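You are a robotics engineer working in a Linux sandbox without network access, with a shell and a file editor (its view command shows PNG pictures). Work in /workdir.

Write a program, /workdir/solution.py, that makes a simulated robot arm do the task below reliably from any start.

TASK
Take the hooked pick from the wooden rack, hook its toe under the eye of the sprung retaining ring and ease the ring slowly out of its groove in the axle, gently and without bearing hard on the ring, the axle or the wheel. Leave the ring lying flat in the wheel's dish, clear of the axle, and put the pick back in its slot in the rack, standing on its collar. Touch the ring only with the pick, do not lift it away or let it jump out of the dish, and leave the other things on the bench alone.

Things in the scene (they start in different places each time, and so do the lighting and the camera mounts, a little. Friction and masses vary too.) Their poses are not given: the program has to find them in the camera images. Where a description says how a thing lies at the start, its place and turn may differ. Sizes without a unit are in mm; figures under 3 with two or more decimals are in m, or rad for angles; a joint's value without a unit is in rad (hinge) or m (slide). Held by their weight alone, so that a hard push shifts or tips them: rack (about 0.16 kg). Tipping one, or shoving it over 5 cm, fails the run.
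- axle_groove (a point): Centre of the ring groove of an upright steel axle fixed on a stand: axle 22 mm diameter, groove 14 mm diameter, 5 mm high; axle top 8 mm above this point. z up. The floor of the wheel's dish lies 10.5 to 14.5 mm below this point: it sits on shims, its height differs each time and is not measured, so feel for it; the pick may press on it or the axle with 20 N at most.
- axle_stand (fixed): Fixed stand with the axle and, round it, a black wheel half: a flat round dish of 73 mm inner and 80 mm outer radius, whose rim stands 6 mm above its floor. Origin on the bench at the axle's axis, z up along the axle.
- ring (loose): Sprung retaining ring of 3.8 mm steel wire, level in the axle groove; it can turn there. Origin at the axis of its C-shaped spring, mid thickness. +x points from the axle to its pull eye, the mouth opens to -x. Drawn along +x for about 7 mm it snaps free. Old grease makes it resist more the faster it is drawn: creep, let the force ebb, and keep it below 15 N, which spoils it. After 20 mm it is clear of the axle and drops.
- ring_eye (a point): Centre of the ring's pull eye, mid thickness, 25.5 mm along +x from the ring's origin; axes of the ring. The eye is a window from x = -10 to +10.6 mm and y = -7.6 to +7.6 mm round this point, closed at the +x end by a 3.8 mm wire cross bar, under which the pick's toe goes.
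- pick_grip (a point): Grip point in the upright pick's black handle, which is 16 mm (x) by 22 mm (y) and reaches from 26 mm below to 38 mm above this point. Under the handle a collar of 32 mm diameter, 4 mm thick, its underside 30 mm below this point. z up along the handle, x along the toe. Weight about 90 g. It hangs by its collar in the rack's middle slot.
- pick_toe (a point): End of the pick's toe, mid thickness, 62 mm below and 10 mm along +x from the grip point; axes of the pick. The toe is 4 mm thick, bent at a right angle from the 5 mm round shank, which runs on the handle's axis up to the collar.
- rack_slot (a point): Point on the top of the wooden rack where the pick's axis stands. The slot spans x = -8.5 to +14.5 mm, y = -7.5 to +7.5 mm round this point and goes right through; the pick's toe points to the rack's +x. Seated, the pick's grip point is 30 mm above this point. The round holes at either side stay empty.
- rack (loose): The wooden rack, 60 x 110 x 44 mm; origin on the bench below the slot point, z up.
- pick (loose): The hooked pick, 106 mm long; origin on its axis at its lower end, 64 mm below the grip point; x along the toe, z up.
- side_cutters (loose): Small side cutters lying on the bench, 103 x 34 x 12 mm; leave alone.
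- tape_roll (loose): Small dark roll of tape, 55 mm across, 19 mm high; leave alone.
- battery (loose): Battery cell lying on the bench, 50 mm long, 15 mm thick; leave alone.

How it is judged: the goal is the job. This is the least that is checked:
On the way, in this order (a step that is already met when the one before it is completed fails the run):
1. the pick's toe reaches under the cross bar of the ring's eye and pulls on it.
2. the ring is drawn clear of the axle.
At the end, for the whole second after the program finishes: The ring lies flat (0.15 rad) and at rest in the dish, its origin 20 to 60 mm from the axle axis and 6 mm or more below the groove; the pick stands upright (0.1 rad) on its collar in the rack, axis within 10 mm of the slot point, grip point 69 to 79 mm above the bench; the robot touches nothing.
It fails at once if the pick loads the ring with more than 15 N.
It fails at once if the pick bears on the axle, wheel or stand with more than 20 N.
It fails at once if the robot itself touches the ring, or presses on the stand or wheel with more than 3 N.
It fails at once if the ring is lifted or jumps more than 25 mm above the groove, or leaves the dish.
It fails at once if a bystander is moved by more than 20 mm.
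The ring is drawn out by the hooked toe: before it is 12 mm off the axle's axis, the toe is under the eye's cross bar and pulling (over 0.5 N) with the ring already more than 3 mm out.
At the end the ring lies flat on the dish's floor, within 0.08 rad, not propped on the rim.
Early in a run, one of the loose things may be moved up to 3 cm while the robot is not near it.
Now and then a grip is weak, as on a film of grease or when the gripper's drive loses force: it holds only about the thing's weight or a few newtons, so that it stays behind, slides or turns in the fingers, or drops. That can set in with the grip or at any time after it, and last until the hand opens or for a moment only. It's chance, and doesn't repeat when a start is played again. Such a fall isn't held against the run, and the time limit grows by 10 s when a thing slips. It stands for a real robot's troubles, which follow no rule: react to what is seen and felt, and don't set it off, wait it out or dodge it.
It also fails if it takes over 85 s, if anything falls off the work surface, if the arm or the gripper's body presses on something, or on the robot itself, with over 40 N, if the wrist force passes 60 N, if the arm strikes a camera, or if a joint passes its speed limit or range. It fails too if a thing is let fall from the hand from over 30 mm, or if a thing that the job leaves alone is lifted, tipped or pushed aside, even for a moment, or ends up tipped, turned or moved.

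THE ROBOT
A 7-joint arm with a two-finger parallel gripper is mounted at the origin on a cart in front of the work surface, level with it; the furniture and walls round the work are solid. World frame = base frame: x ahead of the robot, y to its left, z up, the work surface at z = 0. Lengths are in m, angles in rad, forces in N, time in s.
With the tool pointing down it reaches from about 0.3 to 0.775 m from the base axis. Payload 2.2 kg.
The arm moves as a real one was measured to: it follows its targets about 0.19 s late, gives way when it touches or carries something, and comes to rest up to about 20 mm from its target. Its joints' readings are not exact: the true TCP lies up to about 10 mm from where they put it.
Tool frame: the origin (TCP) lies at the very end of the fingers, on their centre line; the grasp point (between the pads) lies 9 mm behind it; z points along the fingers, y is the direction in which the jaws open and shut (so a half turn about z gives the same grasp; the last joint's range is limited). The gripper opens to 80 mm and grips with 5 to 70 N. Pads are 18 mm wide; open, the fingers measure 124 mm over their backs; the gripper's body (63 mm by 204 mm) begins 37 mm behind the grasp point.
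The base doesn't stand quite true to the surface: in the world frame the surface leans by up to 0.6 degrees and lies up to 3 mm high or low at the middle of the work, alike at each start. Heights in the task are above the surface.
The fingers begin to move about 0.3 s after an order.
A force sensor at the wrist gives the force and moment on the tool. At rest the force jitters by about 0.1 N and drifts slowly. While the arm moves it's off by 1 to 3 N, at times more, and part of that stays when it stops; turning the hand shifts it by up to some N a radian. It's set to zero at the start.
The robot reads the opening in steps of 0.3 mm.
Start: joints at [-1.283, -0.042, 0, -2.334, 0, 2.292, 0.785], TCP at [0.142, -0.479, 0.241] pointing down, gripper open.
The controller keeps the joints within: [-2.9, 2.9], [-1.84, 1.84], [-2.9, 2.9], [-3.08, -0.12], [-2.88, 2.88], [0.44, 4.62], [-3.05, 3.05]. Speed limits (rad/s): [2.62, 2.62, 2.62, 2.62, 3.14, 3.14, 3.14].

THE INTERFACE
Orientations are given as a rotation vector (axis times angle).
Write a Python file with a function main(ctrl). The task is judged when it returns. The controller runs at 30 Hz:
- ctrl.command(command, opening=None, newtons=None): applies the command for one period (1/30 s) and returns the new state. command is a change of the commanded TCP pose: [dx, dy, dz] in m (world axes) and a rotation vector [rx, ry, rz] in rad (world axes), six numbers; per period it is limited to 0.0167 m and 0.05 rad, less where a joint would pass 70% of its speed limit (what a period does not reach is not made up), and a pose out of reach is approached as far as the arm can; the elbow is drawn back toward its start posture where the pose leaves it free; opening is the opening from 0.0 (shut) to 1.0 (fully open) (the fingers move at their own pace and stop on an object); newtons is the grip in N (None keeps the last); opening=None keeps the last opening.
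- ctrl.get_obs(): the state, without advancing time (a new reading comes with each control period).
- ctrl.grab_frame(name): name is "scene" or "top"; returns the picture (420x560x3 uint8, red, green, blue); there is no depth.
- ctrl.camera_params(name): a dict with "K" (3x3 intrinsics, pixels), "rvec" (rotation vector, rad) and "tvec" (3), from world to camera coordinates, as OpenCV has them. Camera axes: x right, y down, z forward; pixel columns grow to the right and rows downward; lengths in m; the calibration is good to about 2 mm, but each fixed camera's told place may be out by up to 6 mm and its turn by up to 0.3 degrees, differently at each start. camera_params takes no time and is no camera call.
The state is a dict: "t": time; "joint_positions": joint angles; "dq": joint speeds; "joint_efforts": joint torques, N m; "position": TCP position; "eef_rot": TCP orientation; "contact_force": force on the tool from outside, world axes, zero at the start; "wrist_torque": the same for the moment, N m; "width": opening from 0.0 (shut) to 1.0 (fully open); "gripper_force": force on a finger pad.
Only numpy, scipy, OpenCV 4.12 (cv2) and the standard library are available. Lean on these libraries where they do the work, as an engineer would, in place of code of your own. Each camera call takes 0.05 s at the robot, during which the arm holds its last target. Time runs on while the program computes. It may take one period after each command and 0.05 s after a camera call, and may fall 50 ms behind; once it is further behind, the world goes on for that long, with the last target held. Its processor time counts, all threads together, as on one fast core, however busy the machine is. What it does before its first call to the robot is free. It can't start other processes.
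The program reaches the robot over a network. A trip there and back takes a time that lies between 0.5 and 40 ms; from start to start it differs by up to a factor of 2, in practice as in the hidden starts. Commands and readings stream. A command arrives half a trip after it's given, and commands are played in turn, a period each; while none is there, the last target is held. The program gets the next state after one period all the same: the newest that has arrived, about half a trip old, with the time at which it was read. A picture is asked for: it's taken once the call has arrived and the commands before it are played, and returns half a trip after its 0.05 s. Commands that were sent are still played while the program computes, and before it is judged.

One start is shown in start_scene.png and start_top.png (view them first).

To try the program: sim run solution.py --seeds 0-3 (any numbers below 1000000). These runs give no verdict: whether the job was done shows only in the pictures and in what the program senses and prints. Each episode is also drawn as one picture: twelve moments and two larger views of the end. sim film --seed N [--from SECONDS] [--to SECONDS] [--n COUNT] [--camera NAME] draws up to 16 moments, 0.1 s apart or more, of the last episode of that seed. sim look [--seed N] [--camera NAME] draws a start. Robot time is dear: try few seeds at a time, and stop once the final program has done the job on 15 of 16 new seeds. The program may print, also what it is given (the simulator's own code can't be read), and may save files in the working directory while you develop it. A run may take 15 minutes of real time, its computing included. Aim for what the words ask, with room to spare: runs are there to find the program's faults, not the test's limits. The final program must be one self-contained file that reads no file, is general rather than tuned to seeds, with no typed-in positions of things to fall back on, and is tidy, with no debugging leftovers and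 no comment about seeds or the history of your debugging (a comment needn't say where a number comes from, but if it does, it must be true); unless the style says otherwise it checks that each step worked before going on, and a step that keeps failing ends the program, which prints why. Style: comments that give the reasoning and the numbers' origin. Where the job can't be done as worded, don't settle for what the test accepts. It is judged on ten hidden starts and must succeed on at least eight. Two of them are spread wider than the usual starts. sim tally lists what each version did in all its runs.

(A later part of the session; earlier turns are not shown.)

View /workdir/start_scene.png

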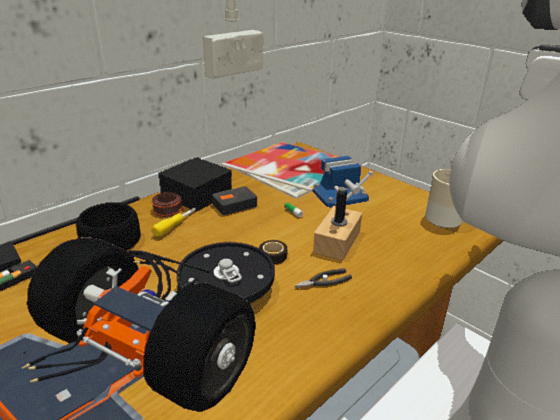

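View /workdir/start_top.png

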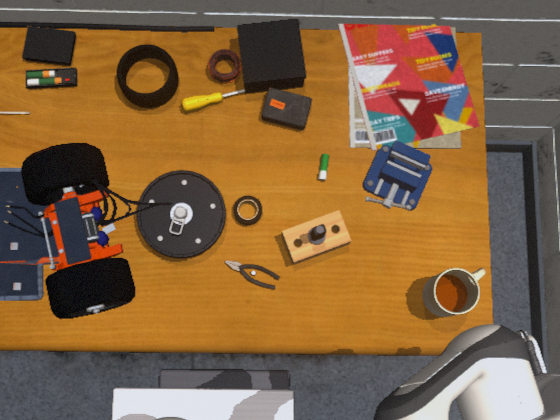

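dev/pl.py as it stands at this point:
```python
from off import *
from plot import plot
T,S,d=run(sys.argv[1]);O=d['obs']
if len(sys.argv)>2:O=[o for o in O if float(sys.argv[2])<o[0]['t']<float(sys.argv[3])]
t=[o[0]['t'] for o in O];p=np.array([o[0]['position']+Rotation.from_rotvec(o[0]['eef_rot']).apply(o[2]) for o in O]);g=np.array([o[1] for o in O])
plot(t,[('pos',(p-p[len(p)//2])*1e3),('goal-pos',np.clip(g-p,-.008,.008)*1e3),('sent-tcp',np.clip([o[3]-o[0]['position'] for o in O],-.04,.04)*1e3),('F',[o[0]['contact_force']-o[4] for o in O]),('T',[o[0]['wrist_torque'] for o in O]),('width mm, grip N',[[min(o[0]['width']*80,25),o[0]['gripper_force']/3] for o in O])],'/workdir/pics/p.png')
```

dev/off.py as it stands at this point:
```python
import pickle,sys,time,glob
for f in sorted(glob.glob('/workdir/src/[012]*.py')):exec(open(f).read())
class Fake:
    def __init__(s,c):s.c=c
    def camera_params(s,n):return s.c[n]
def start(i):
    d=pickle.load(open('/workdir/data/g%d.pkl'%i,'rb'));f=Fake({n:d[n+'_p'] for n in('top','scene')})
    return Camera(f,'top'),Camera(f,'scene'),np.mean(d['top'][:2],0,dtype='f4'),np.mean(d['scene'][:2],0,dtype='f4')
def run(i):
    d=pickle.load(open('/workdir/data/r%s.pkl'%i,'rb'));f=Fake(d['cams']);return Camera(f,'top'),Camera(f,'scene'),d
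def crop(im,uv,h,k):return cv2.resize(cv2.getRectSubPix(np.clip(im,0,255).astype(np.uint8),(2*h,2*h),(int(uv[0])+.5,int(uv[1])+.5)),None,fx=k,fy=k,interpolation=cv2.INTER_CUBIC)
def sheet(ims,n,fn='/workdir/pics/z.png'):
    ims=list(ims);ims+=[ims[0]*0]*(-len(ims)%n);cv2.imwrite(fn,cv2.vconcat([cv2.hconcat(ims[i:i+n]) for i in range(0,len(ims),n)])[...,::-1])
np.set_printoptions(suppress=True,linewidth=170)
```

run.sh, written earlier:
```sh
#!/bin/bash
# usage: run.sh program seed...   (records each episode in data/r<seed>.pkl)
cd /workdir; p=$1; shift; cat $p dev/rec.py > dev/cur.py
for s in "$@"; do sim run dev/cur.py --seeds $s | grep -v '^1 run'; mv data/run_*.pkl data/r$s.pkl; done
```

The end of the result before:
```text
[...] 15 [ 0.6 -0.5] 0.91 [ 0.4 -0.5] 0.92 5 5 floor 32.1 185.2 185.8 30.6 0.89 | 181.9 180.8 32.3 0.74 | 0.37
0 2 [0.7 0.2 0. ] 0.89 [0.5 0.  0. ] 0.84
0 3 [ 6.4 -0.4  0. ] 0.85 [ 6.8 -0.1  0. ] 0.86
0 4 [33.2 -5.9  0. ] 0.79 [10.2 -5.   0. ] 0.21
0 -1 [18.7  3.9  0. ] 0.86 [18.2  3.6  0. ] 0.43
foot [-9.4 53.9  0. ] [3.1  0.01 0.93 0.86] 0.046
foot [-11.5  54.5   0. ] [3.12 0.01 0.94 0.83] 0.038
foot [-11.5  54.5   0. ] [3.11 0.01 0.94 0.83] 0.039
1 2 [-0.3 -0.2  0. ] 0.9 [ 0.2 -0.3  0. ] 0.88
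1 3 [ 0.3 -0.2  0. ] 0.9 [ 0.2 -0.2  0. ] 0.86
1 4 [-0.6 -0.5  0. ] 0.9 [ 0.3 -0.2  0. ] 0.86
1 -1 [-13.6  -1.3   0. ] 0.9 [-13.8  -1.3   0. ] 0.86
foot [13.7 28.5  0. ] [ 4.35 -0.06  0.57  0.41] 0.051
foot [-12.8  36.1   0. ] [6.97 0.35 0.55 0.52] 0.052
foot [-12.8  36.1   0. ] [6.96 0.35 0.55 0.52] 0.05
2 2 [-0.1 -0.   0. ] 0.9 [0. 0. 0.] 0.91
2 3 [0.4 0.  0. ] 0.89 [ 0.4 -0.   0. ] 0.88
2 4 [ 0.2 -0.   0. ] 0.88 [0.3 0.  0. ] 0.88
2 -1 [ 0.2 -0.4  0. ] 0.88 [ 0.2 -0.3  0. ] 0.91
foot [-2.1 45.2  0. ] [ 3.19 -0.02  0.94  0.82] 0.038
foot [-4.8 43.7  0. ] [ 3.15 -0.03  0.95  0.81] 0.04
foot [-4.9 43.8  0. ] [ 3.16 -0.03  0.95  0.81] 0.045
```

```bash
cd /workdir; cat > dev/ex3_body.py <<'E'
def main(ctrl):
    arm=Arm(ctrl);top,side=Camera(ctrl,'top'),Camera(ctrl,'scene')
    a,b=top.grab(2),side.grab(2)
    r,yaw,sc=find_rack(top,a,WORK_CENTRE,WORK_HALF,np.arange(-12,12)*np.pi/24)
    p0,_=find_seated_pick(side,b,r,.05,yaw);p0,_=find_seated_pick(side,b,p0,.008)
    h,_=find_hub(top,a);ct,ph,nt=find_bolts(top,a,h,.008,np.arange(36)*np.pi/90);cs,ps,ns=find_bolts(side,b,ct,.04,[ph])
    w=triangulate((top,side),(ct,cs));fl=w[2]-triangulate((top,side),(r,p0))[2]+RACK_TOP
    ct=top.slide(ct,fl);cs=side.slide(cs,w[2])
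    o,ry,q=find_ring(top,a,ct+.012*UP,.002,np.arange(120)*np.pi/60);e=heading(ry)
    R=hand_down(yaw)
    arm.opening=.55;arm.move(r+.11*UP,R,.3);arm.settle()
    d,sc=find_wrist(top,top.grab(),arm.obs['joint_positions']);p1,s2=find_seated_pick(side,side.grab(),p0,.04,yaw)
    print(arm.time,'wrist',(d*1e3).round(1),sc,'rack moved',((p1-p0)*1e3).round(1),s2)
    if np.linalg.norm(p1-p0)>.003:return
    p=r-d
    arm.move(p+.085*UP);arm.move(p+.042*UP,speed=.08);arm.settle();arm.tare()
    ok=arm.feel(-UP,.03,.012,2.5);touch=arm.pos.copy();print(arm.time,'palm',ok,(touch-p)*1e3)
    if not ok:return
    arm.move(arm.goal+.002*UP);arm.opening=0;arm.wait(.8);p2,s2=find_seated_pick(side,side.grab(),p0,.012)
    arm.set_tool(UP*(.06+arm.pos[2]-touch[2]));g=arm.pos.copy();print(arm.time,'grip',arm.obs['width']*80,arm.obs['gripper_force'],(p2-p0)*1e3)
    off=g-(p2-p0)-(r-.034*UP);A=ct+off
    n=np.cross(UP,e);n*=np.sign(n@(cs-side.centre));site=.042*(np.cos(1.2)*e+np.sin(1.2)*n)
    arm.move(g+.04*UP,speed=.06);arm.move(g+.08*UP);arm.move(A+site+.06*UP,hand_down(ry+np.pi))
    if arm.obs['width']<.1:print('lost');return
    arm.move(A+site+.008*UP,speed=.05);arm.settle();arm.tare()
    ok=arm.feel(-UP,.02,.008,2.);print(arm.time,'floor',ok,(arm.pos-A)[2]*1e3);arm.wait(.15);at=arm.pos.copy()
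    f=find_foot(side,side.grab(2),b,cs+site,.015,ry);A2=at-(f[0]-cs);print('foot',(A2-A)*1e3,f[1]-ry,f[2:]);A=A2
    arm.move(arm.goal+.028*UP);arm.move(A+.022*e+.027*UP);arm.settle(.0007);arm.tare()
    hit=arm.feel(-UP,.025,.015,2.);arm.settle();side.grab();print(arm.time,'in',hit,(arm.pos-A)*1e3);arm.tare()
    if hit:return
    hit=arm.feel(e,.018,.008,1.5);r0=(arm.pos-A)@e;print(arm.time,'hook',hit,r0*1e3);side.grab()
    if not hit:return
    push=2.;t0=arm.time;base=A+.002*UP;s=r0;F=deque(maxlen=4);peak=0;X=deque(maxlen=4)
    while arm.time<t0+25:
        F.append(-arm.force@e);f=np.mean(F);x=(arm.pos-A)@e;peak=max(peak,f);X.append(x)
        if x-r0>.014 or (x-r0>.004 and x-X[0]>.002):break
        s=min(s+.001*DT,x+.001);push+=DT*np.clip(min(4000*(s-x),2*(9-f)),-6,4)
        arm.restart(base+x*e);arm.step(base+x*e,push=push*e)
    print(arm.time,'snap',(x-r0)*1e3,peak,push)
    arm.restart(base+x*e);arm.wait(.5);side.grab(2);print('after',((arm.pos-A)@e-r0)*1e3)
    arm.move(base+(r0+.025)*e,speed=.012);arm.settle();side.grab(2)
    arm.move(base+(r0+.025)*e-.001*UP);arm.move(base+(r0+.013)*e-.001*UP,speed=.02);arm.settle();side.grab(2)
    arm.move(arm.goal+.01*UP,speed=.02);arm.settle();side.grab(2)
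    arm.move(arm.goal+.05*UP);g=g-(p2-p0);arm.move(g+.08*UP,R);arm.move(g+.04*UP);arm.settle();arm.tare()
    ok=arm.feel(-UP,.05,.015,2.5);print(arm.time,'seat',ok,(arm.pos-g)*1e3)
    arm.opening=.55;arm.wait(.8);arm.move(arm.goal+.06*UP);side.grab()
    o,y,q=find_ring(top,top.grab(),ct+.025*e+.002*UP,.03,ry+np.arange(-10,11)*.06);print('ring',(o-ct)@e*1e3,(o-ct)@n*1e3,y-ry,q)
E
cat src/[012]*.py dev/ex3_body.py > dev/ex3.py; dev/run.sh dev/ex3.py 3 1; python3 dev/pl.py 3 14 42
```

View /workdir/pics/p.png

```text
seed 3: ran (40.87 s, 0.45 s of it while the program computed)
  peaks (forces smoothed over 0.04 s; joint_speed as a share of its limit): {'wrist_N': 6.81, 'joint_speed': 0.31}
  printed:
    3.625 wrist [ 1.7 -1.5  0. ] 0.8883988261222839 rack moved [ 0.1 -0.7  0. ] 0.9239240288734436
    6.7583 palm True [-0.32699371 -0.36363032 29.35546746]
    7.7583 grip 15.383850931677019 69.9899697303772 [-1.21009008  0.61142061  0.        ]
    14.5167 floor True 1.189927135042658
    foot [2.63021541 0.53024814 1.26635662] -0.023996792228608843 (np.float64(0.010177203617857991), np.float64(0.9776189087847392), np.float64(0.8720282315043124))
    19.1583 in False [-21.61116573   4.42476432   1.28083318]
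    21.1417 hook True 34.116613447541276
    24.7583 snap 8.03732118336594 6.6433135628564575 5.958049048996643
    after 7.874061479884426
    37.4833 seat True [0.40921293 0.33514273 0.08412475]
    ring 30.311367142698703 1.2973369229508898 -0.06287739053046026 0.85856693983078
seed 3 drawn, picture: /workdir/pics/film_23_3.png
seed 1: ran (43.51 s, 0.36 s of it while the program computed)
  peaks (forces smoothed over 0.04 s; joint_speed as a share of its limit): {'wrist_N': 6.36, 'joint_speed': 0.31}
  printed:
    4.25 wrist [-3.7  8.5  0. ] 0.8398762941360474 rack moved [-0.3 -0.   0. ] 0.9034188985824585
    7.4667 palm True [ 0.09499013 -0.14971315 29.04280553]
    8.4667 grip 15.383850931677019 69.97481346130371 [ 0.02864035 -0.62961675  0.        ]
    16.125 floor True -2.9440542543709354
    foot [ 3.392895    0.68568087 -2.84839766] -0.07506145457641811 (np.float64(-0.003607978168974649), np.float64(0.9502530943570501), np.float64(0.8192942858067669))
    20.7083 in False [-21.85792788  -4.37580903   1.10054433]
    22.7333 hook True 33.76576840586348
    27.0333 snap 9.041915599716399 6.659063736487358 5.121133147171883
    after 8.935297751682503
    40.1333 seat True [ 1.04015102 -0.09846342 -0.04772195]
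    ring 29.6733958672243 1.0789151254846712 -0.1547777360927638 0.90313720703125
seed 1 drawn, picture: /workdir/pics/film_24_1.png
```

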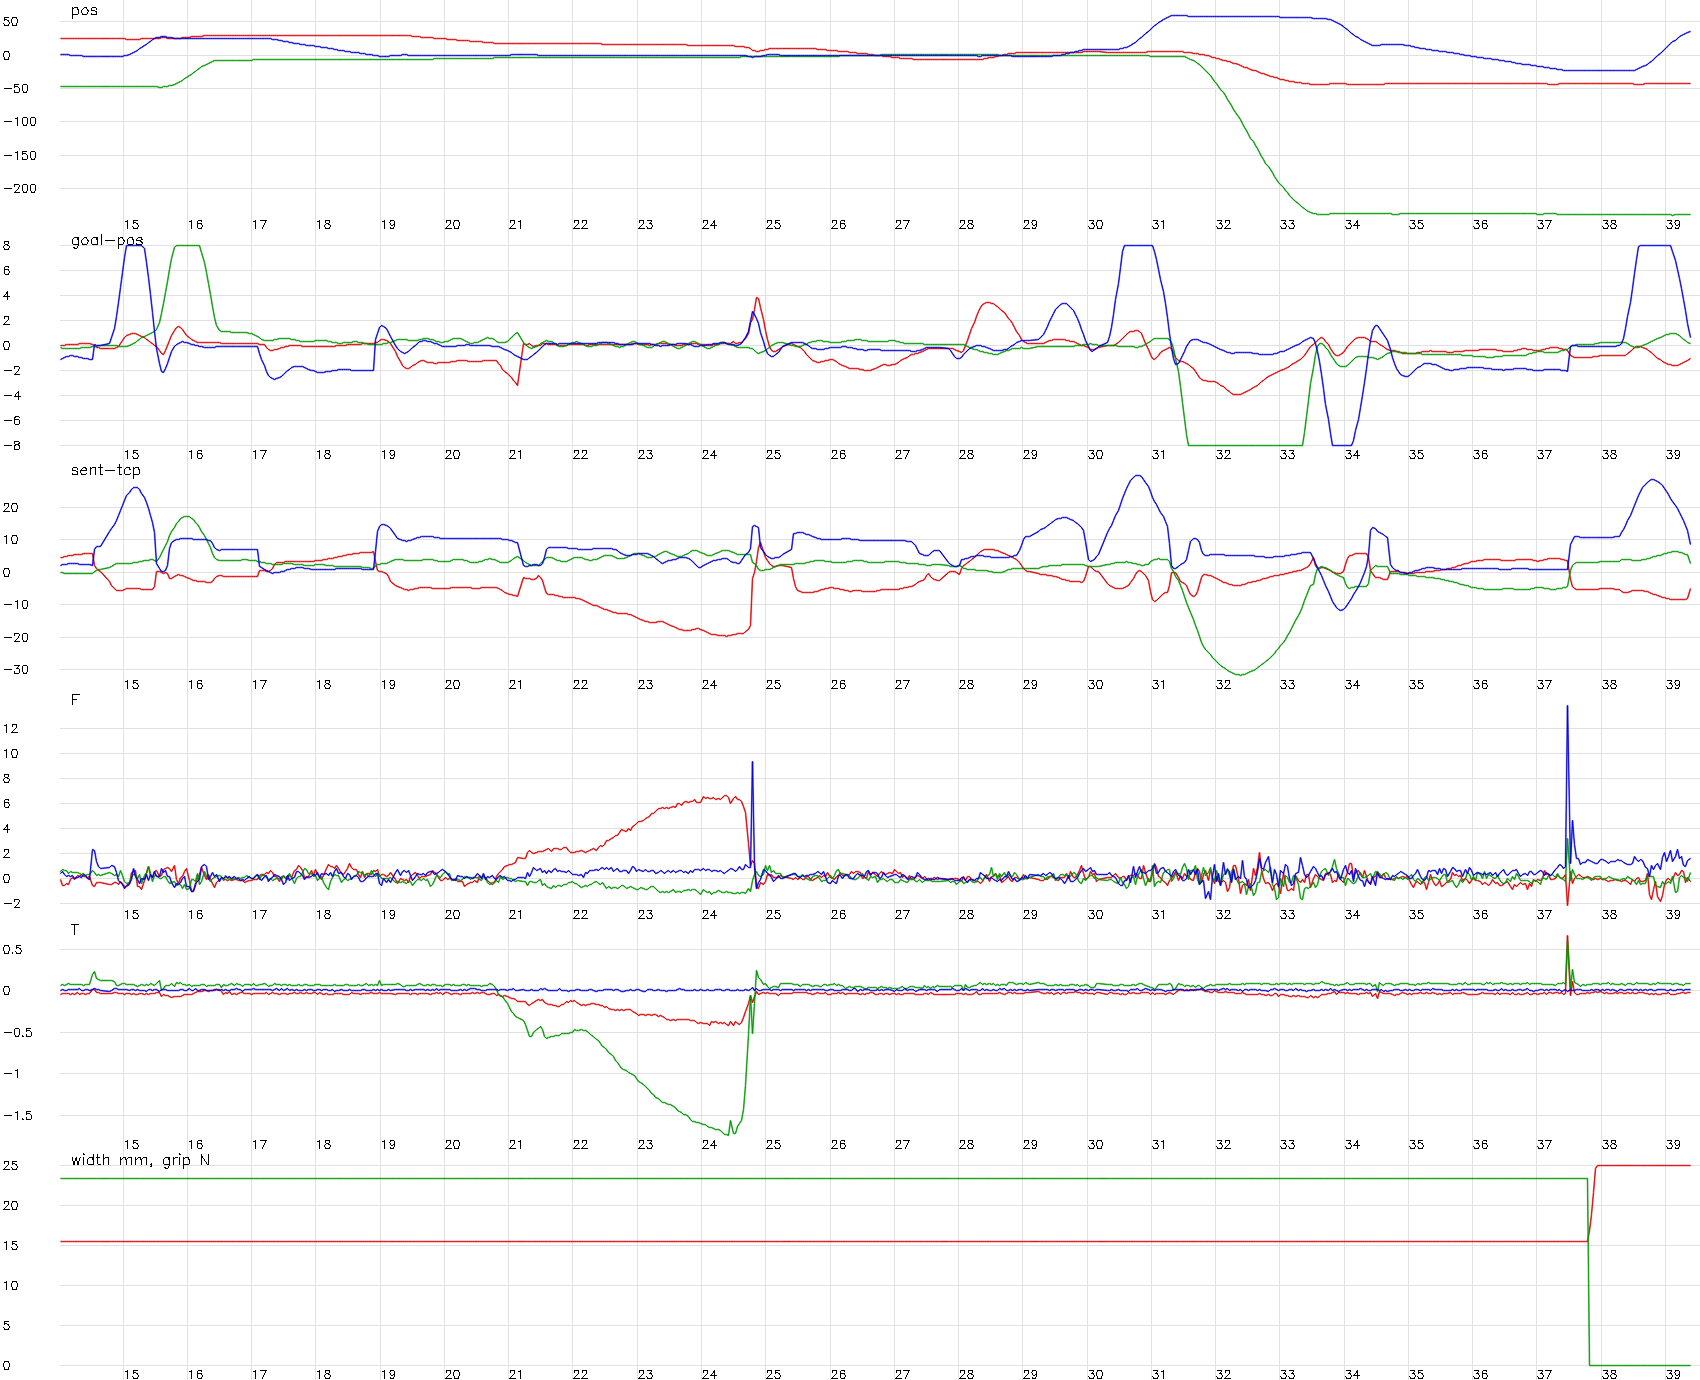

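```bash
cd /workdir; cat > dev/t4.py <<'E'
from off import *
ims=[]
for s in sys.argv[1:]:
  T,S,d=run(s);P=[p for p in d['pics'] if p[0]=='scene'];c=S.project(P[7][1]['position']-.055*UP)
  for k in (6,7,8,10,12,14,16):
    n,o,im=P[k];ims.append(crop(im,c,30,7))
  ims.append(crop(d['pics'][-1][2],T.project(P[7][1]['position']-.055*UP),42,5))
sheet(ims,4)
E
python3 dev/t4.py 3 1; python3 dev/pl.py 1 20 33
```

View /workdir/pics/z.png

View /workdir/pics/p.png

View /workdir/pics/film_23_3.png

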